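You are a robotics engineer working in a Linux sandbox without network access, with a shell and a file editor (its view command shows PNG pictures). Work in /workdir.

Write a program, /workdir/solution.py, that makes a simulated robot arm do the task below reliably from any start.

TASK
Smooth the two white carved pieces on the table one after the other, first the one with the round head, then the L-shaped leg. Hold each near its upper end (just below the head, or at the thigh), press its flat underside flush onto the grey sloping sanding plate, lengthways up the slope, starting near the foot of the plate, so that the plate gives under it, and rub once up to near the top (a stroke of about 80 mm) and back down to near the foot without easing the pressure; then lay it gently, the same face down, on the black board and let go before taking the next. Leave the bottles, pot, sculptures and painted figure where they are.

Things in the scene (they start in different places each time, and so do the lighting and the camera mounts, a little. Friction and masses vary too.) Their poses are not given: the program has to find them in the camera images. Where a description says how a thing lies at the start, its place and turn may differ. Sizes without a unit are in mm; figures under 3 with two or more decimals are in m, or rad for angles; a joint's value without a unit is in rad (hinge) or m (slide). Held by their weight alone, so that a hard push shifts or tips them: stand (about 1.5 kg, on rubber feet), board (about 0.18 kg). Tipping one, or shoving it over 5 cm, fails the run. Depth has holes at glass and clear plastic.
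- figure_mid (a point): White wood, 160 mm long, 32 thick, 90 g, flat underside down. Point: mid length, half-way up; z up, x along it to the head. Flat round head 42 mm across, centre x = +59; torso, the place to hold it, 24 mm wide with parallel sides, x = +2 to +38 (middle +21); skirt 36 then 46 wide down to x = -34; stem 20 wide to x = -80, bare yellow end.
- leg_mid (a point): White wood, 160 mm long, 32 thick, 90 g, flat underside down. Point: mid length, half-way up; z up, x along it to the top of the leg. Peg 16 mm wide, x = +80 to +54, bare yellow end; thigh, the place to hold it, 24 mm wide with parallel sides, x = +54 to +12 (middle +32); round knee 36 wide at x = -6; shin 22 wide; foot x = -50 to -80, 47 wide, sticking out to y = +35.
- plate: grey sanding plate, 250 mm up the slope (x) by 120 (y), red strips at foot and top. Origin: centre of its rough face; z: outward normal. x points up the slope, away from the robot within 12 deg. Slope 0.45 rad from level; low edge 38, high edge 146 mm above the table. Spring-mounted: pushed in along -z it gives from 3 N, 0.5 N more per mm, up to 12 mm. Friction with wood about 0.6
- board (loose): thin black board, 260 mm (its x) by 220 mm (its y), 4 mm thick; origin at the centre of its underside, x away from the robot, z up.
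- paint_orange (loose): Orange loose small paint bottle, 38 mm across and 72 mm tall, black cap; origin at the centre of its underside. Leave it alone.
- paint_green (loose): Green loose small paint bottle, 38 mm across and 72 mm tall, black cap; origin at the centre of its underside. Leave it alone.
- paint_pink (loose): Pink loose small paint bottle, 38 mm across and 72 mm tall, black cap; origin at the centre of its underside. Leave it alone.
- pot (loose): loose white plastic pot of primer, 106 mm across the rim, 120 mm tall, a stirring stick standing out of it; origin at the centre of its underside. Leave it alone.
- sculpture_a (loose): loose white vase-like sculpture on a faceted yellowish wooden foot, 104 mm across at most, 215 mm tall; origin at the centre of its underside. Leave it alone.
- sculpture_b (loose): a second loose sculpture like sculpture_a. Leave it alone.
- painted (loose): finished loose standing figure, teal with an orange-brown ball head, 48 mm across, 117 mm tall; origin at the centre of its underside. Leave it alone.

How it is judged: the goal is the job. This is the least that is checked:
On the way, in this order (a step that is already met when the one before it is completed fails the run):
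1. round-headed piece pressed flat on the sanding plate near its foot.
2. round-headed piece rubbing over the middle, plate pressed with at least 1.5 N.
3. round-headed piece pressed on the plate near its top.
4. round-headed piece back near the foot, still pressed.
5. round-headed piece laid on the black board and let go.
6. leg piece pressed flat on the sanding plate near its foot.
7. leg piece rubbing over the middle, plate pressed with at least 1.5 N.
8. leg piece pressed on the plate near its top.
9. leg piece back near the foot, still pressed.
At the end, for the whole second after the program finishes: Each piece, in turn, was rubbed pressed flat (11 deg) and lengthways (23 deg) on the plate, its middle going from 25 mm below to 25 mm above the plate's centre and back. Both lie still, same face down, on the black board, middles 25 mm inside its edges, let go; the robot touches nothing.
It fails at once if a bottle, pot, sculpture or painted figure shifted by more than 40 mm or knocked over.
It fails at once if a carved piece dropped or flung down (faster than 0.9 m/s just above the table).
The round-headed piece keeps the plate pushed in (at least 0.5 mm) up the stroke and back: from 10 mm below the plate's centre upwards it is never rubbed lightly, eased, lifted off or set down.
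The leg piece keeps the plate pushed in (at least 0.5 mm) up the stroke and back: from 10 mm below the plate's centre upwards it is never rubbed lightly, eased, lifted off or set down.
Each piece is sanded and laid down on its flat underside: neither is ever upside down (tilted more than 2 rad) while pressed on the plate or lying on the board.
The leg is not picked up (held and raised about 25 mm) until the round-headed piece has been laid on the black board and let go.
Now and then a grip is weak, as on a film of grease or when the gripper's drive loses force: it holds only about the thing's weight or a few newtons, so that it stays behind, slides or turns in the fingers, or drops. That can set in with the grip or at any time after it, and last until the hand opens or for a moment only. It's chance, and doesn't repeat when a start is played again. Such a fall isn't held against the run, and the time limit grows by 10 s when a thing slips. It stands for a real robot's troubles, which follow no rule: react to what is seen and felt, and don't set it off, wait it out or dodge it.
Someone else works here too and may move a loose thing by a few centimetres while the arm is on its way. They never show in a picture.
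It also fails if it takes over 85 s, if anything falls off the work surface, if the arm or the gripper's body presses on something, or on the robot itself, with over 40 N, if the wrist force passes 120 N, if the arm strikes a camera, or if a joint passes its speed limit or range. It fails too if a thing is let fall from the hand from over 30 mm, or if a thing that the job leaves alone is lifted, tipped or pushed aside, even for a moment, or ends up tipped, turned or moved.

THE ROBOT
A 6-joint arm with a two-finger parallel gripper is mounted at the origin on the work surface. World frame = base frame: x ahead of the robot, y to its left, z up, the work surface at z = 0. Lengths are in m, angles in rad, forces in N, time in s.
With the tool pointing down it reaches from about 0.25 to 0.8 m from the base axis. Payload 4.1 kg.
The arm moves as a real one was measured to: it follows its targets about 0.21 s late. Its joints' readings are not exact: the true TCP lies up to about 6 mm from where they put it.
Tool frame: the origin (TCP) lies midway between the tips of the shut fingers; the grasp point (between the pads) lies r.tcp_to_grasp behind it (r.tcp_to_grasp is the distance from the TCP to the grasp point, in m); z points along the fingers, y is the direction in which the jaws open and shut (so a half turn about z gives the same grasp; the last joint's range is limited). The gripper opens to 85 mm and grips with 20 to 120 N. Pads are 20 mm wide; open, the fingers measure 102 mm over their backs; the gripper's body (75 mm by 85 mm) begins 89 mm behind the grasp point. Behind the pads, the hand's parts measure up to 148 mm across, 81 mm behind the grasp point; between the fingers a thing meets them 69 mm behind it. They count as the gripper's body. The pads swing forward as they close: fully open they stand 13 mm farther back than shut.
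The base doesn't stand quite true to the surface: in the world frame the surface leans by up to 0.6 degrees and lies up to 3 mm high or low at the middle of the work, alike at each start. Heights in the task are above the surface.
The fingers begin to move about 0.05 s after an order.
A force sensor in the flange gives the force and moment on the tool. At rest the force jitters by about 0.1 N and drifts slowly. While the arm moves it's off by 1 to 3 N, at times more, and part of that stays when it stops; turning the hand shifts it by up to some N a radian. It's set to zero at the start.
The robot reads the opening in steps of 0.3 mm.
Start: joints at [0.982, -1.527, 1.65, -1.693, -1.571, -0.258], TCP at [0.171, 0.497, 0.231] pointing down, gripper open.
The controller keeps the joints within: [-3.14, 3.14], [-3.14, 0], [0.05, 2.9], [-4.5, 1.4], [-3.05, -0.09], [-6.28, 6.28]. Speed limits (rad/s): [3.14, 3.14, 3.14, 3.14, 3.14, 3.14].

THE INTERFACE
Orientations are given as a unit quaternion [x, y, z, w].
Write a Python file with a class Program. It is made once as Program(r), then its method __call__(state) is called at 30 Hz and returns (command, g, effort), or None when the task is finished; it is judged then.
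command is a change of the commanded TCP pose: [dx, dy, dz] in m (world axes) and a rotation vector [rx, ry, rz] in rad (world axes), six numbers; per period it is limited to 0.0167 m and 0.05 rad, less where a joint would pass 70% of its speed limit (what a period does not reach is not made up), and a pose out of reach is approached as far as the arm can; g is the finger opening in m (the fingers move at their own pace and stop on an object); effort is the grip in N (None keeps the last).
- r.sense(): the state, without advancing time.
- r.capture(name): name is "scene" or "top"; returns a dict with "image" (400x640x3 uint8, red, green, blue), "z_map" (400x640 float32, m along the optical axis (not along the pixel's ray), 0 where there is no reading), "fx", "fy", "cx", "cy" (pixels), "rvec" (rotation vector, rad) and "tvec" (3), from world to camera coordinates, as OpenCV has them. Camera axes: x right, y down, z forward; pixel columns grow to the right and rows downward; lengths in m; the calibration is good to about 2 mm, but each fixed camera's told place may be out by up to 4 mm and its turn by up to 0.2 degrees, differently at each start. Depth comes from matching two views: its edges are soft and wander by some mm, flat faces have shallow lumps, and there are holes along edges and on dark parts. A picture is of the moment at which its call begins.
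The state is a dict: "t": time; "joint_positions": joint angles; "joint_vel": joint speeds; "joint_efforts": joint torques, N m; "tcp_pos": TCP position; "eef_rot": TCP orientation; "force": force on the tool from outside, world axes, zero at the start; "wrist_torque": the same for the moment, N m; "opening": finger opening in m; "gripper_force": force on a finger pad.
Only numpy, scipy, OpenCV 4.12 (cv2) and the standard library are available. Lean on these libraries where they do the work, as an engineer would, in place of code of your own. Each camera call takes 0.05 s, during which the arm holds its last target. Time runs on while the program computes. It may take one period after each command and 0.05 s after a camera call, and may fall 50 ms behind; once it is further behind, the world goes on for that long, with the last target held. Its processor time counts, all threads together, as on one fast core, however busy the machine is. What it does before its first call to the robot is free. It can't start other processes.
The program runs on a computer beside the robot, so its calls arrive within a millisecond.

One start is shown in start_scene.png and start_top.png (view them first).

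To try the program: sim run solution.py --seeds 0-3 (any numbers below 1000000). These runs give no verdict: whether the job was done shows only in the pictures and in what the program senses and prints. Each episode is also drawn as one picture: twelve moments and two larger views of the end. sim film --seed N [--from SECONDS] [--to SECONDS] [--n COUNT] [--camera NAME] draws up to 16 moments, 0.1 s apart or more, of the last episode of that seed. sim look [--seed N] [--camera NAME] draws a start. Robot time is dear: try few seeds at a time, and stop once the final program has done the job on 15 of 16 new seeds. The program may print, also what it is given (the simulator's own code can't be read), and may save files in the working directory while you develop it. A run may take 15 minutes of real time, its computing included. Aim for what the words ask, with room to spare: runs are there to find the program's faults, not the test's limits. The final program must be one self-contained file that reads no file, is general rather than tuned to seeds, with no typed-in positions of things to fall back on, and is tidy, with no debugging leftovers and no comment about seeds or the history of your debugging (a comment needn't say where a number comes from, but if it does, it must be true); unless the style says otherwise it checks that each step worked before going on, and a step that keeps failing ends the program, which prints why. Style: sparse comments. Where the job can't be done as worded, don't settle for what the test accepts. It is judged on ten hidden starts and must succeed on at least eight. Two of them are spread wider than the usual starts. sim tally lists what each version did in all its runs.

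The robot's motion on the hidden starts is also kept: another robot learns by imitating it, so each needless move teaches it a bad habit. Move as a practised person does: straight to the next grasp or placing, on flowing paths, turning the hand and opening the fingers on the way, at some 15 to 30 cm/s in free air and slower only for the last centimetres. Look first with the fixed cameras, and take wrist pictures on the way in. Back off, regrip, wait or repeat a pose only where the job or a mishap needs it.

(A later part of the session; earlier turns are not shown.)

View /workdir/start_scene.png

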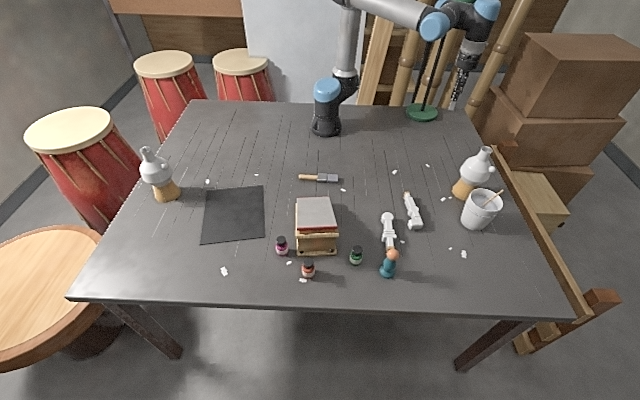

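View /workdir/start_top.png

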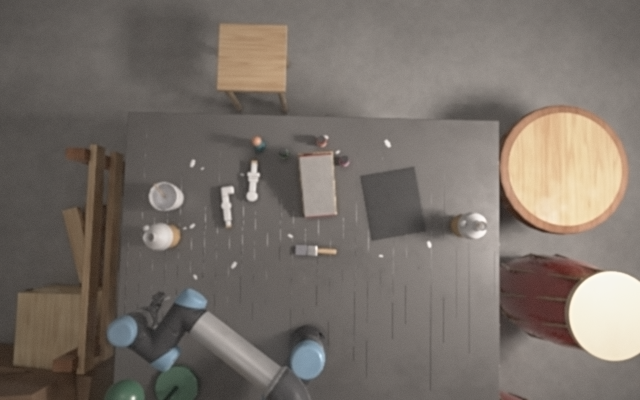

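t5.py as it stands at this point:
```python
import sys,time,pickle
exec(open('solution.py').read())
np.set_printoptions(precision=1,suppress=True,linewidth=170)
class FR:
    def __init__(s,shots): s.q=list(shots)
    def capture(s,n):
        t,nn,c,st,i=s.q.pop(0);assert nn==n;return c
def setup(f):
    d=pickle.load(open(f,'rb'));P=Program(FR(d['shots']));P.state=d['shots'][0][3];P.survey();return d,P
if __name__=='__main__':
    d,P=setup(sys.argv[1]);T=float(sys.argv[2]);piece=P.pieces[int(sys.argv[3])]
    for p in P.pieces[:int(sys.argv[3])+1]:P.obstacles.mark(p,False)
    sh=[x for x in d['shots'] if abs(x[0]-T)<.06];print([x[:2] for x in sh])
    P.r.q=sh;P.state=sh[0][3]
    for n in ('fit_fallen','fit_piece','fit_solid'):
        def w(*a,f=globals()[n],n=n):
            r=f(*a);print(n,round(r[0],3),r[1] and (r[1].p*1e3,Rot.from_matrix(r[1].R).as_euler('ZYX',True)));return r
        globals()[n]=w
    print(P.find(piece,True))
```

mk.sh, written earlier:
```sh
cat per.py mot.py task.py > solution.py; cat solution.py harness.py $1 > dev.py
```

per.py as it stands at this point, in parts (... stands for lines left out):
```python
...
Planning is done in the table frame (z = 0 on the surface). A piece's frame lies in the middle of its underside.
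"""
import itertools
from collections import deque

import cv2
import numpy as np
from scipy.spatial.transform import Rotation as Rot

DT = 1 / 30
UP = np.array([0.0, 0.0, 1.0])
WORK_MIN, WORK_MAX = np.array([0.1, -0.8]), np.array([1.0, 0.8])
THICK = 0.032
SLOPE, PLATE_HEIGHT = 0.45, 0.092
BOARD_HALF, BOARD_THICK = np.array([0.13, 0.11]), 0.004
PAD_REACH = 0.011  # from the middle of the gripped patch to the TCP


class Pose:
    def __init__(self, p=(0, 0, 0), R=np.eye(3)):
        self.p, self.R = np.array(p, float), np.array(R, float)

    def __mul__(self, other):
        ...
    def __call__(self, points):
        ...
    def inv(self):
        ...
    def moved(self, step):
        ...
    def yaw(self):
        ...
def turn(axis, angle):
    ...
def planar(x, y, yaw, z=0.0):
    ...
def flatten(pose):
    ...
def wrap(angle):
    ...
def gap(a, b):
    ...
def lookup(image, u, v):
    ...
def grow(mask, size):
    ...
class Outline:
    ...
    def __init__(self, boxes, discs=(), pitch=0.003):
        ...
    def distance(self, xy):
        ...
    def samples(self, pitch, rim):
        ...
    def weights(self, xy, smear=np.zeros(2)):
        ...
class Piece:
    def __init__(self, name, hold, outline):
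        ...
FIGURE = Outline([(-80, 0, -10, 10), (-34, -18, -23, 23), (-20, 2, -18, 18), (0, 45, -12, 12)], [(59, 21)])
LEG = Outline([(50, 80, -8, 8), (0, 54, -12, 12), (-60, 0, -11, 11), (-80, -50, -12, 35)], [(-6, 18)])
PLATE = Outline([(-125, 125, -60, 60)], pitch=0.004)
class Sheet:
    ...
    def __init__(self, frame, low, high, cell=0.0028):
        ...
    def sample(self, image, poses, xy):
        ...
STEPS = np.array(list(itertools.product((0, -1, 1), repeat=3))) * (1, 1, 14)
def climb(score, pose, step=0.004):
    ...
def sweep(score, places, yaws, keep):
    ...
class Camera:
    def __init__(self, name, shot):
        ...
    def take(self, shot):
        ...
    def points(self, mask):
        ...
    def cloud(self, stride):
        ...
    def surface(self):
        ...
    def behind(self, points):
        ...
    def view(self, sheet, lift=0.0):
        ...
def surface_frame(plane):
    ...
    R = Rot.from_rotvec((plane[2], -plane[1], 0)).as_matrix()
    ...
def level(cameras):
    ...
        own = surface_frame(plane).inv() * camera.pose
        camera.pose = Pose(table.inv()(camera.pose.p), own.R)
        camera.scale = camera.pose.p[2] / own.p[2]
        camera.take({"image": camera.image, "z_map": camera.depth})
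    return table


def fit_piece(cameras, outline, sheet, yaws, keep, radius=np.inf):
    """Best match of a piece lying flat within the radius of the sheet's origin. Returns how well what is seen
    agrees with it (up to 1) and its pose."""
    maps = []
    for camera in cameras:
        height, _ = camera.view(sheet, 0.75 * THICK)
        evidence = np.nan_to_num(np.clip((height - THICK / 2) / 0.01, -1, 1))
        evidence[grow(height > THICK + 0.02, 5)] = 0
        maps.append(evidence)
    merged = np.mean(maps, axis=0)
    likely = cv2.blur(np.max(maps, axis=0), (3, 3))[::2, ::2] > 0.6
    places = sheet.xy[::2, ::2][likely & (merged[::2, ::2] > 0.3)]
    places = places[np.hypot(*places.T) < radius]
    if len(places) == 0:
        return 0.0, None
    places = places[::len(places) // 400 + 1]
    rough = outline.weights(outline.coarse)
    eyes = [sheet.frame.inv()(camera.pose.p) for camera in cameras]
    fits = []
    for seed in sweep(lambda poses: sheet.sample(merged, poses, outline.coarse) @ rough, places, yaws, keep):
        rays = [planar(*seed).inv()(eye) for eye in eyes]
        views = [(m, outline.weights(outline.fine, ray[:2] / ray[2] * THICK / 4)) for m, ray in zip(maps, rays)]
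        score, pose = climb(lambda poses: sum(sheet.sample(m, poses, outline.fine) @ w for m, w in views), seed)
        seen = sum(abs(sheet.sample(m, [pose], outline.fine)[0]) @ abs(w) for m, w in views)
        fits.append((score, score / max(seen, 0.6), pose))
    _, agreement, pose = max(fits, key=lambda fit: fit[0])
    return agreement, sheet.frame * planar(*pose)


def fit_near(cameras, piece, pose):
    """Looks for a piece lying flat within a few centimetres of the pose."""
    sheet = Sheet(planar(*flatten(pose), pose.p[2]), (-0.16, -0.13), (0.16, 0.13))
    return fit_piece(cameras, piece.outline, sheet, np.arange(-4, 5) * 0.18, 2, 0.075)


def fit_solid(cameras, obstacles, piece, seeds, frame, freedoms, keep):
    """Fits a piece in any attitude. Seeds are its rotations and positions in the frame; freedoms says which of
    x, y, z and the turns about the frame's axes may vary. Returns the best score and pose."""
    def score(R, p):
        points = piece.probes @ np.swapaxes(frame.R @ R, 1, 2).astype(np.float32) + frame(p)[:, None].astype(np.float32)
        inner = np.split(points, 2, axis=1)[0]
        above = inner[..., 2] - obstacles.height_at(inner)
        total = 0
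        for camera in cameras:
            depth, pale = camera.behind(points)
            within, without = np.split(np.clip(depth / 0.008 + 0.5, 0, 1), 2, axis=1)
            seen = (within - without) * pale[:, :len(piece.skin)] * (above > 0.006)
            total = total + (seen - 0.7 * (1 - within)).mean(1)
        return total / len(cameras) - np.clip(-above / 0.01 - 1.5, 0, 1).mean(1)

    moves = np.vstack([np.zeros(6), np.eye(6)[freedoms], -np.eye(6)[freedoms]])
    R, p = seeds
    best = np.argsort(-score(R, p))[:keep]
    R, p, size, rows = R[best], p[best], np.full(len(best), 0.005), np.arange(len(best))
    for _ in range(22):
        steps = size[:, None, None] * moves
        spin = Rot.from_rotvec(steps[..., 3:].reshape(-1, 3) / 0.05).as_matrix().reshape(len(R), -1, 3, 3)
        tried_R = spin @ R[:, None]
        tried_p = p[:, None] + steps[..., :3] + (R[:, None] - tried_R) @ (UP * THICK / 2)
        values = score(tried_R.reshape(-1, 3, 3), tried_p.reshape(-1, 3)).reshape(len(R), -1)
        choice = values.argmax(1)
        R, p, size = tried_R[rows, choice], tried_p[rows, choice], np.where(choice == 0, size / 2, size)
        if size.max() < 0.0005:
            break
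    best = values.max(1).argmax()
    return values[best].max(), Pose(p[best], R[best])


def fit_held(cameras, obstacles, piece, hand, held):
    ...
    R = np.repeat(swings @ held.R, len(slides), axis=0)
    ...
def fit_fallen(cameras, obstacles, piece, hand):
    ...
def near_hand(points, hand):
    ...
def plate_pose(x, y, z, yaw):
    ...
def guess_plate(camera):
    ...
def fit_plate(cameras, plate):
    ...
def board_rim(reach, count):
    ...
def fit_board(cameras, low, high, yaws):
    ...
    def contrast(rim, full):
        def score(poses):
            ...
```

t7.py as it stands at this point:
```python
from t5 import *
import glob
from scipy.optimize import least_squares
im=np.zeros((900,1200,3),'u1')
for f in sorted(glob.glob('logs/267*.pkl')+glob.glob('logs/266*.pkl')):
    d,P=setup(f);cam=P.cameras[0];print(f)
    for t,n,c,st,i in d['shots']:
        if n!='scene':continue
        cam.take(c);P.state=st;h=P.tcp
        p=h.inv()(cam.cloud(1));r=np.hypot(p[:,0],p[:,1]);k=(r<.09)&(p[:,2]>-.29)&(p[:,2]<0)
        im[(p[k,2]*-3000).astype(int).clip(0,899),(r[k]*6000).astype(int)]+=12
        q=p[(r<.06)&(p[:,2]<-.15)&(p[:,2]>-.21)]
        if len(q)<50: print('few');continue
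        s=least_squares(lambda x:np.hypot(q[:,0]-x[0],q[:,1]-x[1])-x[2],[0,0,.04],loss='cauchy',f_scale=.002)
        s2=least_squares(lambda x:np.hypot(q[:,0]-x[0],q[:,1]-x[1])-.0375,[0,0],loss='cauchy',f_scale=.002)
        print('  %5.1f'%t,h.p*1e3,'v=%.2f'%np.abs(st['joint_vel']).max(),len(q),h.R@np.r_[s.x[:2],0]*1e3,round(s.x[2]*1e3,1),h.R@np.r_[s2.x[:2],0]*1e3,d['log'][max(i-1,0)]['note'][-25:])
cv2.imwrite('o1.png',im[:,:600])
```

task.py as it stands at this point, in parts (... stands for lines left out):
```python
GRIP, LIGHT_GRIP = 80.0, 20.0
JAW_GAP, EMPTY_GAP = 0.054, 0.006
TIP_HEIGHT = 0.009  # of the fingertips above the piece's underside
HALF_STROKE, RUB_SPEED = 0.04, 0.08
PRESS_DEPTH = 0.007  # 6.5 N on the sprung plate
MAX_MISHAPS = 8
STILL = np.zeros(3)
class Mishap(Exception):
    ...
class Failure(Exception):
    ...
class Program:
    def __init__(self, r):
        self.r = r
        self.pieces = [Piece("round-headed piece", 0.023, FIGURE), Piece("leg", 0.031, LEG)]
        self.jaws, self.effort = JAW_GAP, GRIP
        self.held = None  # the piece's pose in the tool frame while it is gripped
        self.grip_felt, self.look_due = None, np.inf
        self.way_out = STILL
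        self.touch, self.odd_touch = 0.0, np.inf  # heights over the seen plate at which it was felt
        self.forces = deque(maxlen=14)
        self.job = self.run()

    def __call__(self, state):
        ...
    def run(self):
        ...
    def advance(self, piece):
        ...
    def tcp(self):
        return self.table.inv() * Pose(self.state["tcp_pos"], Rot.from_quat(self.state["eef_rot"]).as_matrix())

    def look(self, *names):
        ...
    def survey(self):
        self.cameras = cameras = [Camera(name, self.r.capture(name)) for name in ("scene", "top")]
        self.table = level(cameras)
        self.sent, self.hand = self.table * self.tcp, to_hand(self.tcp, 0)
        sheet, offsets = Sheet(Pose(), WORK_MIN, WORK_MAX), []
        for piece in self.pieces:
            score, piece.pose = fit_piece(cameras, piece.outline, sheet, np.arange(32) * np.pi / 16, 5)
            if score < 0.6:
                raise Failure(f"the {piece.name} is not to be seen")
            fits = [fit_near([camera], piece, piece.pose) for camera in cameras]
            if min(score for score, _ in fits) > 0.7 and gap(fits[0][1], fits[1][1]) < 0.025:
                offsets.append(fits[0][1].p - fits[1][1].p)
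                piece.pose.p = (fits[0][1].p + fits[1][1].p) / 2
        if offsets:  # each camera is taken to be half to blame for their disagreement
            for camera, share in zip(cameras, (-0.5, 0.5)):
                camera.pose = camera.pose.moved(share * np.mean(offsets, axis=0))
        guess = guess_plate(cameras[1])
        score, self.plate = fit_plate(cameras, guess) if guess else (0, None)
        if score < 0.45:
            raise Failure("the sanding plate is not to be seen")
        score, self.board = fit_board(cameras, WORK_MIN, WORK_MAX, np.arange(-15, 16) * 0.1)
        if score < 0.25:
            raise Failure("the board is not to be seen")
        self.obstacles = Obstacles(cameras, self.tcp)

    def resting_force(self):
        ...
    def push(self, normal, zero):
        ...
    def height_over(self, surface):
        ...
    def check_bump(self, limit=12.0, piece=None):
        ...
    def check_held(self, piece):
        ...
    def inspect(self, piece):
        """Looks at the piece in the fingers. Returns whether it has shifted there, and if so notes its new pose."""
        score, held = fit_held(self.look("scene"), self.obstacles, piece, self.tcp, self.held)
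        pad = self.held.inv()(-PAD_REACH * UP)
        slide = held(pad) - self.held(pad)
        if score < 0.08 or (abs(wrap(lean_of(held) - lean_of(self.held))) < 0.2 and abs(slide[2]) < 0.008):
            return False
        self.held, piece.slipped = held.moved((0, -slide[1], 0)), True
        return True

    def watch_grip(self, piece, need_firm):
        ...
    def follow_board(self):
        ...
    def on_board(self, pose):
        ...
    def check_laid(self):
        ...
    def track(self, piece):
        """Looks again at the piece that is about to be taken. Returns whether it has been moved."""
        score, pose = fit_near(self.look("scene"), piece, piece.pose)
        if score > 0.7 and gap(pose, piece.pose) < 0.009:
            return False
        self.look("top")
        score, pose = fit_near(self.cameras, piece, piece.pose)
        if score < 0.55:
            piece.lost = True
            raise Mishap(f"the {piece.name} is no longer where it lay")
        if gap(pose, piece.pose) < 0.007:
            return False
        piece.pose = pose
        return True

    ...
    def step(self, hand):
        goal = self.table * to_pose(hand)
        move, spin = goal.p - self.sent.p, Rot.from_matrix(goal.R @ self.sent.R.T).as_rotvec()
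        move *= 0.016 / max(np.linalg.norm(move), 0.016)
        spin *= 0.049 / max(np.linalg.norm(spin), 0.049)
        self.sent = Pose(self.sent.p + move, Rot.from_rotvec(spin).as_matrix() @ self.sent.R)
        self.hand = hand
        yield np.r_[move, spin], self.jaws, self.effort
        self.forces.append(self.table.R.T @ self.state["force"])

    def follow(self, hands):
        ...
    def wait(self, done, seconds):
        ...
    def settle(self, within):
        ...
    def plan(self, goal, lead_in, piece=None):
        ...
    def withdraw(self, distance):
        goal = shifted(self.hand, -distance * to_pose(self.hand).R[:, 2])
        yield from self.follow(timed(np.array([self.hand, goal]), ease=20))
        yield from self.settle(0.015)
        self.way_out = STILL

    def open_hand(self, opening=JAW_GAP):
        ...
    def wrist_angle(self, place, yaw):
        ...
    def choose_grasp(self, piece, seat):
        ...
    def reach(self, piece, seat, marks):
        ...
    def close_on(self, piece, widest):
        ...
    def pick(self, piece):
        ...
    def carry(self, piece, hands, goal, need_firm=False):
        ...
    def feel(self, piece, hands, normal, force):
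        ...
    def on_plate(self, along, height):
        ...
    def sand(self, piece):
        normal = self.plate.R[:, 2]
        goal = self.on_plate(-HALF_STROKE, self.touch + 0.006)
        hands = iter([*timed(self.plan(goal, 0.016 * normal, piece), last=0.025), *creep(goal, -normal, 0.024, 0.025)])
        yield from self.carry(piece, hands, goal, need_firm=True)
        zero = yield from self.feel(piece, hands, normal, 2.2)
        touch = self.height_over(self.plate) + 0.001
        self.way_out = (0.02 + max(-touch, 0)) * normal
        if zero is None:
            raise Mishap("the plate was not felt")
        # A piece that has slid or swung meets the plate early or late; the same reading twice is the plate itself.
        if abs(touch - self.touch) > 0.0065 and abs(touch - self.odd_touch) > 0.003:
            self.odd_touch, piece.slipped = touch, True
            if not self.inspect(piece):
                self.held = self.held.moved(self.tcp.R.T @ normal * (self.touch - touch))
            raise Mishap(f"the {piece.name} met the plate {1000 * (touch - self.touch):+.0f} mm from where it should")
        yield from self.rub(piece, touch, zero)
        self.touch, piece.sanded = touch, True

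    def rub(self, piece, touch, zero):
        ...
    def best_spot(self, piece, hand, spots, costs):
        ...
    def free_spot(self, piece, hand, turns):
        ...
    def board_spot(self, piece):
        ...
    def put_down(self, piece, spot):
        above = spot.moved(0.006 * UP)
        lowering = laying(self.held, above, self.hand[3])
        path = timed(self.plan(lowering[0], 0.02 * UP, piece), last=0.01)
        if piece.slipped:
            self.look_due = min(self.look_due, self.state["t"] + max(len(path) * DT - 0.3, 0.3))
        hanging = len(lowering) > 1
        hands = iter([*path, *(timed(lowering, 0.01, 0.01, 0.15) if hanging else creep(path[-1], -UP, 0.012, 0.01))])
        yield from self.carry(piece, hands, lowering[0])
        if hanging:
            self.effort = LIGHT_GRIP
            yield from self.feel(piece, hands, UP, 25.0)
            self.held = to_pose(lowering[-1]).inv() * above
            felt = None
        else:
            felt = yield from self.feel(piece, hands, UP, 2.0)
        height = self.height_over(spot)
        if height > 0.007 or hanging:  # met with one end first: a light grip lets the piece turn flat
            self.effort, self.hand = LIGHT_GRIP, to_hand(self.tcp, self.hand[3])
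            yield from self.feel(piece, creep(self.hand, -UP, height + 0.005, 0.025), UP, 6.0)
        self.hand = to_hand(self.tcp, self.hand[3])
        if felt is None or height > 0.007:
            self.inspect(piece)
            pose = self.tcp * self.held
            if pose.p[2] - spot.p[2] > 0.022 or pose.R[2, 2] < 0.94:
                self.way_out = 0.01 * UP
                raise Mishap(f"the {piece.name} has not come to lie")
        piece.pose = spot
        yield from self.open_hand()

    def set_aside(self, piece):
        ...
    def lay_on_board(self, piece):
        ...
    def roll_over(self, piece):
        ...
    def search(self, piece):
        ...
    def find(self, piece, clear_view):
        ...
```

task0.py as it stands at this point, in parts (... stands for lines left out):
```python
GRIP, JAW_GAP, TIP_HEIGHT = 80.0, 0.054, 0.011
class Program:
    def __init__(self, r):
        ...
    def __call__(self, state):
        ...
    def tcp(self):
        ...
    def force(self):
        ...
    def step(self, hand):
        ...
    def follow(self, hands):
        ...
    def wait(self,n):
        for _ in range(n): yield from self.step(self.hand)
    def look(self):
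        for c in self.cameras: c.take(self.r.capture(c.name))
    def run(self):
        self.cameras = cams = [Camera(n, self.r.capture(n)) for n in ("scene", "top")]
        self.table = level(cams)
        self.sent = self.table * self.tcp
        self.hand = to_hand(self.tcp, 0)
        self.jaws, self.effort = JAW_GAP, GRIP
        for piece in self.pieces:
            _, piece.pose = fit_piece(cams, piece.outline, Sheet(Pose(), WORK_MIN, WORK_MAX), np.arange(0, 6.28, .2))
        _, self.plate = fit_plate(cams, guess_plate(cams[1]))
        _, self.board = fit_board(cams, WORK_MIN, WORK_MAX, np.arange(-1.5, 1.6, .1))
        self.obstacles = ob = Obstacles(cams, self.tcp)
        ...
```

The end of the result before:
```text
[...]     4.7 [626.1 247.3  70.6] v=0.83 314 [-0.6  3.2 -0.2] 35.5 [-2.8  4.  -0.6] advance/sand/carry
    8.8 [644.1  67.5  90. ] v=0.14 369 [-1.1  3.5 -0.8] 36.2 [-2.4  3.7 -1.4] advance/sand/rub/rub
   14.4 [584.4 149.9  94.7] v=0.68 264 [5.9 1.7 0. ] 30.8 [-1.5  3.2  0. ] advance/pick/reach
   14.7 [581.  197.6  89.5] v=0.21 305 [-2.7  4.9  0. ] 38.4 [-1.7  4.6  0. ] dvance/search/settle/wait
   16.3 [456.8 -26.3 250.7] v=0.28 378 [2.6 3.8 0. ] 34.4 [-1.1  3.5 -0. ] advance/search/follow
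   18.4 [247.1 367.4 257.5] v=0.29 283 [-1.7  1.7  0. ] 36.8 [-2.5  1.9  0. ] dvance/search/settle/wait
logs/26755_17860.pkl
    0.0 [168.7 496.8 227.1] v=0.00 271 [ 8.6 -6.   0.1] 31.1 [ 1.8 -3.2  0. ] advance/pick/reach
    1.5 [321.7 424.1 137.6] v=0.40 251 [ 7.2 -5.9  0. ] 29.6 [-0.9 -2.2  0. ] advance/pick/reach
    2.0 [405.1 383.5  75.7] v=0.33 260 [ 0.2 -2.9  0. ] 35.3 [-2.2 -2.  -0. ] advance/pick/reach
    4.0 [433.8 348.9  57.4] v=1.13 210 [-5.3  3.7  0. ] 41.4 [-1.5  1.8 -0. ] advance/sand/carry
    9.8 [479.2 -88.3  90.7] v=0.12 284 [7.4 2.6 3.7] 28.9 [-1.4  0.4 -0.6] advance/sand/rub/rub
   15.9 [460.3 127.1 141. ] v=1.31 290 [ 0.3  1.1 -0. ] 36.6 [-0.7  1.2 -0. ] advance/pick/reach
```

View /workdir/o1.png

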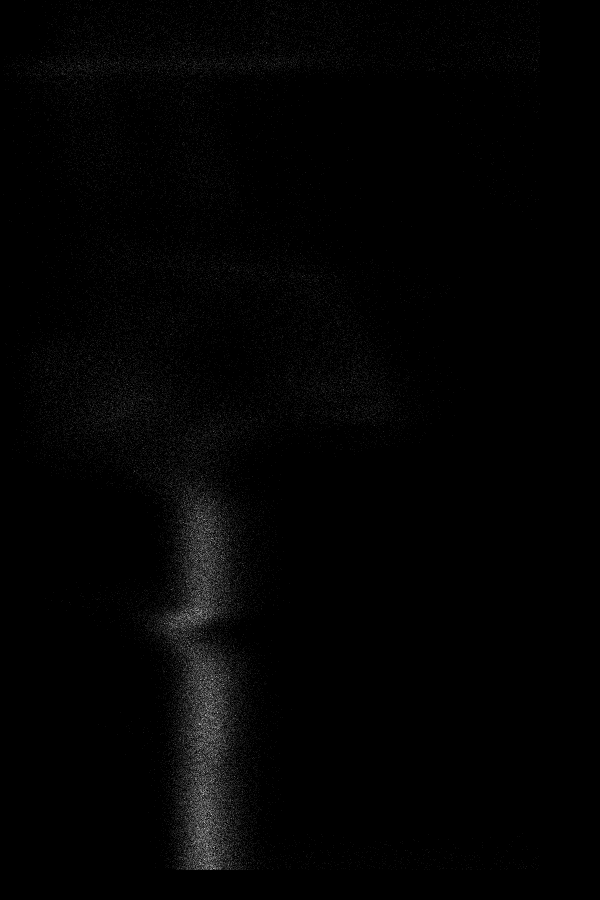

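```bash
cd /workdir; python3 - <<'E'
s=open('per.py').read()
a=s.index("def fit_piece");b=s.index("def fit_solid")
s=s[:a]+'''def piece_maps(cameras, sheet):
    """For each camera: +1 where the top of a lying piece could be, -1 where there is none, 0 where hidden."""
    maps = []
    for camera in cameras:
        height, _ = camera.view(sheet, 0.75 * THICK)
        evidence = np.nan_to_num(np.clip((height - THICK / 2) / 0.01, -1, 1))
        evidence[grow(height > THICK + 0.022, 3)] = 0
        maps.append(evidence)
    return maps


def fit_flat(cameras, outline, sheet, maps, seeds):
    """Refines poses of a piece lying flat on the sheet. Returns, for the best one, how well what is seen agrees
    with it (up to 1) and its pose."""
    eyes = [sheet.frame.inv()(camera.pose.p) for camera in cameras]
    fits = []
    for seed in seeds:
        rays = [planar(*seed).inv()(eye) for eye in eyes]
        views = [(m, outline.weights(outline.fine, ray[:2] / ray[2] * THICK / 4)) for m, ray in zip(maps, rays)]
        score, pose = climb(lambda poses: sum(sheet.sample(m, poses, outline.fine) @ w for m, w in views), seed)
        seen = sum(abs(sheet.sample(m, [pose], outline.fine)[0]) @ abs(w) for m, w in views)
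        covered = sum(sheet.sample(m, [pose], outline.fine)[0] @ w.clip(0) / w.clip(0).sum() for m, w in views)
        fits.append((score, min(score / max(seen, 0.5), 2.5 * covered), pose))
    _, agreement, pose = max(fits, key=lambda fit: fit[0])
    return agreement, sheet.frame * planar(*pose)


def fit_near(cameras, piece, pose, reach=0.06, twist=0.7):
    """Looks for a piece lying flat close to the pose."""
    sheet = Sheet(planar(*flatten(pose), pose.p[2]), (-0.17, -0.14), (0.17, 0.14))
    maps, outline = piece_maps(cameras, sheet), piece.outline
    seeds = [np.zeros(3)]
    if reach:
        merged, rough = np.mean(maps, axis=0), outline.weights(outline.coarse)
        places = sheet.xy[::3, ::3].reshape(-1, 2)
        seeds += sweep(lambda poses: sheet.sample(merged, poses, outline.coarse) @ rough,
                       places[np.hypot(*places.T) < reach], np.linspace(-twist, twist, 9), 2)
    return fit_flat(cameras, outline, sheet, maps, seeds)


def find_pieces(cameras, pieces):
    """Tries each piece on each blob of the right height. Returns an agreement and a pose for each piece."""
    sheet = Sheet(Pose(), WORK_MIN, WORK_MAX)
    maps = piece_maps(cameras, sheet)
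    merged = np.mean(maps, axis=0)
    count, labels, stats, _ = cv2.connectedComponentsWithStats((cv2.blur(merged, (3, 3)) > 0.45).astype(np.uint8))
    blobs = [sheet.xy[::2, ::2][labels[::2, ::2] == label] for label in range(1, count) if stats[label, 4] > 150]
    fits = []
    for piece in pieces:
        outline, rough = piece.outline, piece.outline.weights(piece.outline.coarse)

        def score(poses):
            return sheet.sample(merged, poses, outline.coarse) @ rough

        seeds = [sweep(score, blob[::len(blob) // 250 + 1], np.arange(40) * np.pi / 20, 3) for blob in blobs]
        seeds = sorted(seeds, key=lambda poses: -score(poses[:1])[0])[:3]
        fits.append([fit_flat(cameras, outline, sheet, maps, poses) for poses in seeds])
    pairs = [(a, b) for a, b in itertools.product(*fits) if np.linalg.norm(a[1].p - b[1].p) > 0.03]
    return max(pairs, key=lambda pair: pair[0][0] + pair[1][0], default=[(0.0, None)] * 2)


def wrist_error(camera, hand):
    """Where the cylinder behind the gripper is seen, relative to where the joint readings put it."""
    p = hand.inv()(camera.cloud(1))
    p = p[(np.hypot(p[:, 0], p[:, 1]) < 0.06) & (abs(p[:, 2] + 0.18) < 0.03), :2]
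    if len(p) < 80:
        return np.zeros(3)
    fit = least_squares(lambda centre: np.linalg.norm(p - centre, axis=1) - WRIST_RADIUS, (0, 0), loss="cauchy", f_scale=0.002)
    return hand.R[:, :2] @ fit.x * (1, 1, 0) * (np.hypot(*fit.x) < 0.016)


'''+s[b:]
s=s.replace("from scipy.spatial","from scipy.optimize import least_squares\nfrom scipy.spatial")
s=s.replace("PAD_REACH = 0.011","WRIST_RADIUS = 0.0375\nPAD_REACH = 0.011")
open('per.py','w').write(s)
s=open('task.py').read()
a=s.index("        sheet, offsets = Sheet");b=s.index("            if min(score for score")
s=s[:a]+'''        offsets = []
        for piece, (score, piece.pose) in zip(self.pieces, find_pieces(cameras, self.pieces)):
            if score < 0.6:
                raise Failure(f"the {piece.name} is not to be seen")
            fits = [fit_near([camera], piece, piece.pose, reach=0) for camera in cameras]
'''+s[b:]
s=s.replace("""        self.sent, self.hand = self.table * self.tcp, to_hand(self.tcp, 0)
""","""        self.sent = self.table * self.tcp
""")
s=s.replace("""        self.obstacles = Obstacles(cameras, self.tcp)
""","""        self.trim = self.trim_wanted = wrist_error(cameras[0], self.tcp)
        self.hand = to_hand(self.tcp, 0)
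        self.obstacles = Obstacles(cameras, self.tcp)
""")
s=s.replace("""        return self.table.inv() * Pose(self.state["tcp_pos"], Rot.from_quat(self.state["eef_rot"]).as_matrix())
""","""        read = Pose(self.state["tcp_pos"], Rot.from_quat(self.state["eef_rot"]).as_matrix())
        return (self.table.inv() * read).moved(self.trim)
""")
s=s.replace("""        self.way_out = STILL
        self.touch""","""        self.way_out = STILL  # the straight lead with which the next path has to begin
        self.trim = self.trim_wanted = STILL  # from the hand's place by its joints to its place as seen
        self.touch""")
s=s.replace("""        goal = self.table * to_pose(hand)
""","""        self.trim = self.trim + np.clip(self.trim_wanted - self.trim, -0.0004, 0.0004)
        goal = self.table * to_pose(hand).moved(-self.trim)
""")
s=s.replace("""        score, pose = fit_near(self.look("scene"), piece, piece.pose)
        if score > 0.7 and""","""        score, pose = fit_near(self.look("scene"), piece, piece.pose)
        self.trim_wanted = self.trim + 0.7 * wrist_error(self.cameras[0], self.tcp)
        if score > 0.7 and""")
open('task.py','w').write(s)
E
sh mk.sh; cat > t8.py <<'E'
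from t5 import *
import glob
for f in sorted(glob.glob('logs/*.pkl'))[4:]:
    d=pickle.load(open(f,'rb'))
    cams=[Camera(n,c) for t,n,c,st,i in d['shots'][:2]];level(cams);ps=[Piece('f',.02,FIGURE),Piece('l',.03,LEG)]
    t0=time.process_time();r=find_pieces(cams,ps);t1=time.process_time()-t0
    d,P=setup(f)
    print(f,[(round(float(a),2),flatten(b).round(3).tolist()) for a,b in r],round(t1,2),P.trim*1e3)
    k=0
    for t,n,c,st,i in d['shots'][2:]:
        note=d['log'][i-1]['note']
        P.cameras[n=='top'].take(c)
        if n=='scene' and note.endswith('reach'):
            p=P.pieces[int(t>10)];t0=time.process_time();a,q=fit_near(P.cameras[:1],p,p.pose);P.state=st;wrist_error(P.cameras[0],P.tcp)
            print('    %.1f %.2f'%(t,a),(flatten(p.pose.inv()*q)*[1e3,1e3,57]),'%.0f gap'%(gap(p.pose,q)*1e3),round((time.process_time()-t0)*1e3))
    if 'withdraw' in note:
        for j,p in enumerate(P.pieces):
            a,q=fit_near(P.cameras[:1],p,planar(*P.board((0,.048*(2*j-1),0))[:2],P.board.yaw,.004));print('    end %.2f'%a,P.board.inv()(q.p)*1e3)
E
export OMP_NUM_THREADS=1 OPENBLAS_NUM_THREADS=1; python3 t8.py; python3 t5.py logs/26654_10956.pkl 5.2 0 2>&1 | tail -8
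```

```text
logs/26642_10952.pkl [(0.94, [0.469, 0.332, 1.571]), (0.96, [0.46, 0.12, -0.991])] 0.16 [-4.4  2.5 -0. ]
    1.6 0.97 [-0.  -0.2  0. ] 0 gap 28
    2.0 0.97 [-0.5  0.  -0.4] 1 gap 26
    14.5 0.97 [ 0.  -0.5 -0.4] 1 gap 24
    14.9 0.97 [-0.5 -0.2  0.4] 1 gap 23
    end 0.96 [ -4.5 -23.    0. ]
    end 0.96 [-13.9  68.1   0. ]
logs/26643_10953.pkl [(0.93, [0.619, 0.29, -0.073]), (0.93, [0.45, 0.442, 2.007])] 0.16 [-4.   2.5 -0. ]
    2.5 0.97 [-0.9  0.3  0.8] 2 gap 27
    2.9 0.98 [1.5 0.  0.4] 2 gap 24
    15.6 0.98 [-0.5  0.   0. ] 1 gap 23
    16.1 0.98 [-0.5  0.  -0.4] 1 gap 23
    end 0.98 [  5.3 -33.3   0. ]
    end 0.97 [-6.5 71.5  0. ]
logs/26643_10957.pkl [(0.96, [0.547, 0.305, -2.122]), (0.95, [0.595, 0.204, 0.656])] 0.16 [-4.5 -0.7 -0. ]
    1.8 0.97 [-11.9 -22.4   0.4] 26 gap 25
    2.4 0.99 [-12.4 -22.9   2. ] 29 gap 25
    15.0 0.97 [-0.5  1.  -0.8] 2 gap 25
    15.5 0.95 [ 1.  -0.   0.4] 2 gap 23
    end 0.94 [ -2.5 -39.3   0. ]
    end 0.95 [ 4.4 49.3  0. ]
logs/26654_10956.pkl [(0.94, [0.507, 0.308, -2.398]), (0.97, [0.391, 0.304, -2.199])] 0.16 [ 0.7  3.6 -0. ]
    1.7 0.95 [-6.5 17.2  1.6] 21 gap 26
    2.4 0.98 [-5.9 17.7  2. ] 21 gap 27
    8.4 0.95 [-6.5 15.7  2. ] 20 gap 27
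    8.9 0.95 [-5.5 15.7  1.2] 18 gap 27
    21.0 0.98 [-0.5 -0.5 -0. ] 1 gap 24
    21.6 0.97 [-1.   0.3 -0. ] 1 gap 24
    end 0.97 [  3.9 -17.5   0. ]
    end 0.97 [ 2.4 70.5  0. ]
logs/26725_16163.pkl [(0.96, [0.529, 0.331, 1.229]), (0.96, [0.558, 0.147, -0.621])] 0.16 [-5.4 -0.6 -0. ]
    1.7 0.97 [ 1.5 -0.   0. ] 2 gap 26
    2.2 0.98 [ 0.5  0.  -0.4] 1 gap 25
    13.6 0.98 [-0.2  0.3 -0.8] 1 gap 25
    14.1 0.97 [-0.5 -0.2 -0. ] 1 gap 22
    end 0.97 [  2.6 -38.3   0. ]
    end 0.98 [ 1.9 65.1  0. ]
logs/26727_16166.pkl [(0.92, [0.647, 0.277, -2.457]), (0.94, [0.526, 0.408, 0.75])] 0.16 [-4.5  0.4 -0. ]
    2.1 0.98 [-0.7  0.8  1.6] 3 gap 25
    2.6 0.97 [-1.   0.8  1.2] 3 gap 24
    15.6 0.98 [0.9 0.8 3.2] 6 gap 26
    16.0 0.97 [-0.   0.8  2. ] 4 gap 24
    end 0.98 [-10. -37.   0.]
    end 0.96 [ 4.9 65.1  0. ]
logs/26728_16164.pkl [(0.98, [0.64, 0.159, -0.9]), (0.96, [0.428, 0.386, 2.328])] 0.15 [-6.2  0.9 -0. ]
    2.5 0.99 [-0.9 -0.1 -0. ] 1 gap 24
    3.0 0.98 [-0.5 -0.  -0.4] 1 gap 23
    15.1 0.96 [-1.   0.5  0.8] 2 gap 25
    15.6 0.97 [-2.5  0.   0.4] 3 gap 23
    end 0.93 [  5.7 -57.    0. ]
    end 0.87 [28.8 61.2  0. ]
logs/26736_16162.pkl [(0.94, [0.421, 0.488, -2.157]), (0.94, [0.556, 0.288, 1.149])] 0.16 [-4.3  1.1 -0. ]
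    1.3 0.96 [-0.6 -0.8  0.8] 2 gap 23
    1.7 0.96 [-0.5  0.   0.8] 2 gap 23
    15.0 0.97 [-0.5 -2.  -0.4] 3 gap 22
    15.5 0.98 [-0.5 -0.5  0.8] 2 gap 25
    22.7 -0.66 [-76.4   6.7   4.4] 83 gap 24
    23.1 -1.16 [-45.5 -51.2  19.6] 96 gap 26
    end 0.97 [ -3.  -39.2   0. ]
    end 0.97 [ 5.9 50.8  0. ]
logs/26750_18180.pkl [(0.95, [0.606, 0.298, -0.356]), (0.89, [0.471, 0.47, -2.247])] 0.15 [-2.7 -0.2 -0. ]
    2.4 0.98 [-0.  -1.2  0.8] 2 gap 26
    2.9 0.98 [ 1.9 -0.7  1.2] 4 gap 24
    14.4 0.99 [-3.   0.  -0.4] 4 gap 24
logs/26755_17860.pkl [(0.96, [0.446, 0.385, -2.642]), (0.93, [0.466, 0.225, -2.726])] 0.16 [ 2.1 -3.2  0. ]
    1.5 0.97 [0.  0.5 0.8] 2 gap 24
    2.0 0.98 [-12.   -7.    0.8] 15 gap 25
    15.9 0.97 [-1.   0.3 -0.8] 2 gap 24
    16.4 0.98 [-3.   0.3 -0.4] 4 gap 26
    end 0.96 [  2.4 -37.3   0. ]
    end 0.97 [-0.6 49.8  0. ]
logs/26759_18032.pkl [(0.94, [0.532, 0.462, -2.0]), (0.93, [0.409, 0.279, 0.649])] 0.16 [-2.7  2.4 -0. ]
    1.7 0.97 [ 2. -1. -2.] 5 gap 25
    2.1 0.97 [ 20.  -13.5  -2. ] 27 gap 26
    15.6 0.95 [-1.1  0.3  0. ] 1 gap 25
    16.1 0.95 [-0.6 -0.2 -0. ] 1 gap 25
    end 0.97 [ 23.2 -37.3   0. ]
    end 0.95 [24.2 69.1  0. ]
logs/26772_19352.pkl [(0.93, [0.591, 0.167, -1.208]), (0.93, [0.612, 0.349, -2.234])] 0.15 [-8.  -3.9 -0. ]
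    2.3 0.98 [-0.7 -0.1 -0. ] 1 gap 24
    2.8 0.97 [-0.   0.3 -1.6] 3 gap 25
    15.7 0.97 [-1.  -0.5  0.4] 2 gap 24
    16.2 0.97 [-0.1 -0.6  0.8] 2 gap 24
    end 0.96 [-39.5 -54.    0. ]
    end 0.98 [ 7.  64.5  0. ]
[(5.2417, 'scene'), (5.2417, 'top')]
Traceback (most recent call last):
  File "/workdir/t5.py", line 16, in <module>
    def w(*a,f=globals()[n],n=n):
               ~~~~~~~~~^^^
KeyError: 'fit_piece'
```

```bash
cd /workdir; cat > t9.py <<'E'
from t5 import *
import glob
for f in sys.argv[1:]:
    d=pickle.load(open(f,'rb'));T=Pose(*d['table']);L=d['log'];o=[]
    H=np.array([to_hand(T.inv()*Pose(l['tcp_pos'],Rot.from_quat(l['eef_rot']).as_matrix()),0) for l in L])
    for i in range(1,len(L)):
        if L[i]['gripper_force']>5 and L[i-1]['gripper_force']<=5 and 'close_on' in L[i]['note']:
            j=i
            while H[j,2]<.036 and j>0:j-=1
            e=to_pose(H[i]).inv()(H[j,:3]);o.append(((e[:2]*1e3).round(1).tolist(),round(np.degrees(wrap(H[j,3]-H[i,3])),1)))
    print(f,o, 'cpu max %.0f'%(1e3*max(l['cpu'] for l in L[1:])))
E
python3 t9.py logs/26[67]*.pkl; python3 plot.py logs/26736_16162.pkl 16 23 o2.png
```

```text
logs/26642_10952.pkl [([0.8, -1.3], np.float64(-0.1)), ([1.2, 0.0], np.float64(0.1))] cpu max 28
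logs/26643_10953.pkl [([-1.2, -0.5], np.float64(0.2)), ([1.4, 0.9], np.float64(0.1))] cpu max 63
logs/26643_10957.pkl [([-0.2, -1.3], np.float64(0.1)), ([0.8, -0.8], np.float64(-0.1))] cpu max 50
logs/26654_10956.pkl [([-0.2, -1.4], np.float64(0.1)), ([-1.1, 1.1], np.float64(0.0)), ([-0.8, 1.1], np.float64(0.3))] cpu max 170
logs/26725_16163.pkl [([0.1, -1.7], np.float64(-0.0)), ([0.9, 1.1], np.float64(0.1))] cpu max 38
logs/26727_16166.pkl [([-0.6, -1.5], np.float64(0.1)), ([0.6, -1.0], np.float64(-0.1))] cpu max 34
logs/26728_16164.pkl [([1.6, -0.4], np.float64(-0.2)), ([-1.6, -0.7], np.float64(0.1))] cpu max 39
logs/26736_16162.pkl [([-0.5, -1.4], np.float64(0.1)), ([1.3, -0.6], np.float64(-0.2)), ([0.0, -0.0], np.float64(-0.1))] cpu max 213
logs/26750_18180.pkl [([1.3, 0.2], np.float64(-0.3))] cpu max 143
logs/26755_17860.pkl [([-1.1, 0.6], np.float64(-0.1)), ([0.2, 1.1], np.float64(0.3))] cpu max 59
logs/26759_18032.pkl [([1.5, 1.1], np.float64(0.1)), ([0.3, -1.6], np.float64(-0.0))] cpu max 53
logs/26772_19352.pkl [([1.5, -0.7], np.float64(-0.1)), ([-0.9, 0.7], np.float64(0.2))] cpu max 218
```

```bash
cd /workdir; python3 - <<'E'
s=open('task.py').read()
s=s.replace("""        if score < 0.08 or (abs(wrap(lean_of(held) - lean_of(self.held))) < 0.2 and abs(slide[2]) < 0.008):
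            return False
""","""        change = max(abs(wrap(lean_of(held) - lean_of(self.held))) / 0.2, abs(slide[2]) / 0.008)
        if score < 0.08 or change < (1.7 if piece.slipped else 1):
            return False
""")
s=s.replace("""            self.odd_touch, piece.slipped = touch, True
            if not self.inspect(piece):
                self.held = self.held.moved(self.tcp.R.T @ normal * (self.touch - touch))
""","""            self.odd_touch, piece.slipped = touch, True
            self.inspect(piece)
""")
s=s.replace("""            self.effort, self.hand = LIGHT_GRIP, to_hand(self.tcp, self.hand[3])
            yield from self.feel(piece, creep(self.hand, -UP, height + 0.005, 0.025), UP, 6.0)
""","""            self.effort, self.hand = LIGHT_GRIP, to_hand(self.tcp, self.hand[3])
            yield from self.follow([self.hand] * 4)
            self.forces.clear()
            yield from self.feel(piece, creep(self.hand, -UP, height + 0.005, 0.025), UP, 8.0)
""")
open('task.py','w').write(s)
E
cat > inj.py <<'E'

def _claim():
    for i in range(len(_SC)):
        try:
            _os.close(_os.open('/workdir/claims/%d'%i,_os.O_CREAT|_os.O_EXCL));return _SC[i]
        except FileExistsError: pass
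_I={}
def _inject(s,st,out,names):
    if 'sc' not in _I: _I['sc']=_claim();print('SCENARIO',_I['sc'])
    k,where,delay,gap_,ticks=_I['sc']
    if 'done' in _I: return out
    piece=next((p for p in s.pieces if not p.laid),None)
    if 't0' not in _I and piece is s.pieces[k] and where in names: _I['t0']=st['t']
    if 't0' in _I and st['t']>=_I['t0']+delay:
        if 'n' not in _I: print('  INJECT %.1f'%st['t'],s.tcp.p.round(3))
        _I['n']=_I.get('n',0)+1
        if _I['n']>ticks or out[1]>0: _I['done']=1;return out
        return out[0],gap_,out[2]
    return out
E
cat > inj.sh <<'E'
rm -rf claims; mkdir claims; (echo "_SC=$1"; cat inj.py) > inj_.py; sh mk.sh inj_.py; sim run dev.py --seeds $2 | grep -v "drawn\|laid 0.9\|grasp pitch 0.00\|rub F [45]"
E
sh inj.sh "[(0,'sand',1.1,.04,10),(1,'sand',1.2,.03,4),(0,'sand',0.9,.0235,999),(1,'rub',1.0,.0232,999)]" 10-13
```

```text
seed 10: ran (30.48 s, 0.47 s of it while the program computed)
  peaks (forces smoothed over 0.04 s; joint_speed as a share of its limit): {'wrist_N': 10.06, 'joint_speed': 0.41}
  printed:
    SCENARIO (1, 'sand', 1.2, 0.03, 4)
      inspect 0.34 lean 0 [-1.  1.  3.] world [ 2.  1. -3.]
      t=6.2 touch 1.4
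      t=11.9 release at 5.7
      grasp pitch -0.35 jaws 0.054 clear 0.003
      inspect 0.47 lean -19 [ 2. -1.  3.] world [ 1.  2. -2.]
      INJECT 18.2 [0.498 0.342 0.085]
      inspect 0.21 lean -82 [ 12. -26. -23.] world [-27.   5.  25.]
    18.4 s: the leg shifted in the fingers.
    18.6 s: the leg slipped out of the fingers.
      t=18.6 find False (array([509., 328.,   0.]), array([-74.,   0.,   0.]))
      inspect 0.25 lean 0 [ 2. -2.  4.] world [-2.  1. -4.]
      t=22.9 touch 2.7
      t=28.3 release at 5.7
    Both pieces are sanded and lie on the board.
    log /workdir/logs/26963_27260.pkl
seed 11: ran (31.54 s, 0.47 s of it while the program computed)
  peaks (forces smoothed over 0.04 s; joint_speed as a share of its limit): {'wrist_N': 12.86, 'joint_speed': 0.57}
  printed:
    SCENARIO (0, 'sand', 1.1, 0.04, 10)
      inspect 0.27 lean -1 [-1.  0.  3.] world [ 1. -1. -3.]
      INJECT 5.0 [0.519 0.069 0.107]
      inspect -0.02 lean -52 [21.  9.  8.] world [ -8.  19. -12.]
    5.2 s: the grip lost its force.
      inspect 0.03 lean 10 [ 32.  -9. -10.] world [-33.  11.   2.]
    5.7 s: the round-headed piece slipped out of the fingers.
      t=5.9 find False (array([463.,  42.,   0.]), array([-26.,   0.,   0.]))
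      grasp pitch 0.17 jaws 0.054 clear 0.008
      inspect 0.25 lean 14 [ 3. -2.  0.] world [-3. -0. -1.]
      t=9.7 touch 1.3
      t=15.3 release at 5.0
      inspect 0.45 lean 0 [-1. -3.  1.] world [-3.  1. -1.]
      t=23.8 touch 1.0
      t=29.4 release at 4.7
      laid 0.81 [2.4 1.4 4. ] on board [-18. -59.] from yaw -0.46
    Both pieces are sanded and lie on the board.
    log /workdir/logs/26967_27263.pkl
seed 12: ran (29.76 s, 0.33 s of it while the program computed)
  peaks (forces smoothed over 0.04 s; joint_speed as a share of its limit): {'wrist_N': 9.21, 'joint_speed': 0.5}
  printed:
    SCENARIO (1, 'rub', 1.0, 0.0232, 999)
      inspect 0.32 lean -1 [-1. -1.  2.] world [-1. -0. -2.]
      t=7.0 touch 1.4
      t=12.9 release at 4.4
      grasp pitch 0.17 jaws 0.054 clear 0.015
      inspect 0.36 lean -11 [ 3. -1.  2.] world [-2.  2. -2.]
      t=21.8 touch 1.0
      INJECT 22.8 [0.668 0.015 0.11 ]
      inspect 0.21 lean -10 [ 1. -4.  0.] world [1. 4. 0.]
      t=27.6 release at 3.0
    Both pieces are sanded and lie on the board.
    log /workdir/logs/26961_27264.pkl
seed 13: ran (22.68 s, 0.48 s of it while the program computed)
  peaks (forces smoothed over 0.04 s; joint_speed as a share of its limit): {'wrist_N': 65.7, 'joint_speed': 0.39}; upsets: ['figure was moved 32 mm at 2.1 s']
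  printed:
      grasp pitch 0.17 jaws 0.044 clear 0.015
    SCENARIO (0, 'sand', 0.9, 0.0235, 999)
      t=2.6 moved [-16.9 -25.4   0. ]
      grasp pitch 0.30 jaws 0.044 clear -0.005
      inspect 0.26 lean 17 [ 2. -0.  2.] world [-1.  0. -2.]
      inspect 0.26 lean 16 [ 1. -2.  2.] world [-1. -1. -2.]
      INJECT 5.1 [0.526 0.048 0.127]
      inspect 0.32 lean 16 [ 5. -2.  3.] world [-3. -1. -5.]
    5.3 s: the grip lost its force.
      t=7.0 release at 4.7
      t=7.8 find False (array([495., 114.,   0.]), array([-10.,   0.,   0.]))
      inspect 0.35 lean 2 [1. 2. 2.] world [-0.  2. -2.]
      t=11.6 touch 2.2
      t=17.1 release at 4.5
    21.1 s: the hand met something.
    21.2 s: the hand met something.
    21.2 s: the hand met something.
    21.2 s: the hand met something.
    21.3 s: the hand met something.
    21.3 s: the hand met something.
    21.4 s: the hand met something.
    21.4 s: the hand met something.
    Stopped: too many mishaps, the last being that the hand met something.
    log /workdir/logs/26958_27265.pkl
4 run
```

```bash
cd /workdir; cat > hm.py <<'E'
from t5 import *
ims=[]
for f in sys.argv[1:]:
    d,P=setup(f);H=P.obstacles.heights;T=Pose(*d['table'])
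    im=cv2.resize(cv2.applyColorMap(np.clip(H/.22*255,0,255).astype('u1'),cv2.COLORMAP_TURBO),None,fx=5,fy=5,interpolation=0)
    px=lambda p:((p[...,:2]-WORK_MIN)/.001+2).astype('i4')
    cv2.polylines(im,[px(np.array([l['hand'][:2] for l in d['log']]))],False,(255,255,255))
    L=d['log']
    for i in range(1,len(L)):
        if (L[i]['out'] is None) or (L[i]['out'][1]==0 and L[i-1]['out'][1]>0):
            sp=hand_spheres(L[i]['opening']);h=to_pose(L[i]['hand'])
            for c,r in zip(h(sp[:,:3]),sp[:,3]):
                cv2.circle(im,tuple(map(int,px(c))),int(r*1e3),tuple(map(int,cv2.applyColorMap(np.array([[min(255,c[2]/.22*255)]],'u1'),cv2.COLORMAP_TURBO)[0,0])))
    ims.append(im[600:1500,:800])
cv2.imwrite('o1.png',np.hstack(ims))
E
python3 hm.py logs/26958_27265.pkl logs/26963_27260.pkl; sim film --seed 13 --from 19.5 --to 22.5 --n 8; python3 - <<'E'
import pickle,numpy as np
np.set_printoptions(precision=3,suppress=True,linewidth=170)
d=pickle.load(open('logs/26958_27265.pkl','rb'))
for l in d['log'][-22:]: print(round(l['t'],2),l['tcp_pos'],l['hand'],l['force'].round(1),l['opening'])
E
```

View /workdir/o1.png

```text
picture: /workdir/pics/part_0_13.png
20.63 [0.461 0.441 0.068] [0.459 0.506 0.06  2.062 0.    0.   ] [ 1.  -2.4  0.1] 0.05395
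20.67 [0.462 0.45  0.068] [0.459 0.513 0.059 2.055 0.    0.   ] [ 1.3 -2.2 -0.4] 0.05395
20.7 [0.463 0.459 0.067] [0.46  0.52  0.057 2.049 0.    0.   ] [ 1.1 -2.5 -0. ] 0.05395
20.73 [0.463 0.468 0.066] [0.46  0.525 0.056 2.044 0.    0.   ] [ 1.2 -2.6  0.6] 0.05395
20.77 [0.464 0.476 0.065] [0.46  0.528 0.054 2.04  0.    0.   ] [ 0.7 -2.3  0.4] 0.05395
20.8 [0.464 0.485 0.063] [0.461 0.532 0.052 2.037 0.    0.   ] [ 0.6 -1.1 -0.2] 0.05395
20.83 [0.464 0.492 0.062] [0.461 0.533 0.05  2.035 0.    0.   ] [0.5 0.1 0.4] 0.05395
20.87 [0.465 0.499 0.061] [0.461 0.534 0.046 2.035 0.    0.   ] [ 1.7 -0.5  0.2] 0.05395
20.95 [0.465 0.514 0.057] [0.461 0.534 0.041 2.035 0.    0.   ] [ 1.4 -0.6  0.2] 0.05395
20.98 [0.465 0.518 0.055] [0.461 0.534 0.037 2.035 0.    0.   ] [-2.6 -5.   4.9] 0.05395
21.02 [0.465 0.521 0.054] [0.461 0.534 0.032 2.035 0.    0.   ] [ 1.6 -1.2  0.8] 0.05395
21.05 [0.465 0.524 0.052] [0.461 0.534 0.028 2.035 0.    0.   ] [ 0.1 -2.5  3. ] 0.05395
21.08 [0.465 0.526 0.049] [0.461 0.534 0.025 2.035 0.    0.   ] [ 0.2 -3.3  5.3] 0.05395
21.12 [0.465 0.528 0.046] [0.461 0.534 0.022 2.035 0.    0.   ] [-0.4 -2.7  5.2] 0.05395
21.15 [0.465 0.529 0.043] [ 0.462  0.53   0.044  2.039 -0.    -0.002] [ -9.  -13.9  39.9] 0.05395
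21.18 [0.466 0.531 0.042] [ 0.463  0.532  0.043  2.038 -0.001 -0.007] [ -9.9 -14.3  57.9] 0.05395
21.22 [0.467 0.533 0.042] [ 0.464  0.533  0.042  2.037 -0.001 -0.012] [-12.4 -16.4  72.9] 0.05395
21.25 [0.468 0.533 0.042] [ 0.464  0.534  0.042  2.037 -0.002 -0.015] [-10.9 -15.6  65.1] 0.05395
21.28 [0.468 0.533 0.042] [ 0.464  0.534  0.043  2.037 -0.002 -0.015] [ -6.8 -11.6  50.2] 0.05395
21.32 [0.468 0.533 0.042] [ 0.464  0.534  0.043  2.037 -0.002 -0.015] [-4.  -8.2 39.1] 0.05395
21.35 [0.468 0.533 0.043] [ 0.464  0.534  0.044  2.037 -0.002 -0.016] [-2.9 -6.6 30.9] 0.05395
21.38 [0.468 0.533 0.043] [ 0.464  0.534  0.043  2.037 -0.002 -0.016] [-2.3 -5.5 24.8] 0.05395
```

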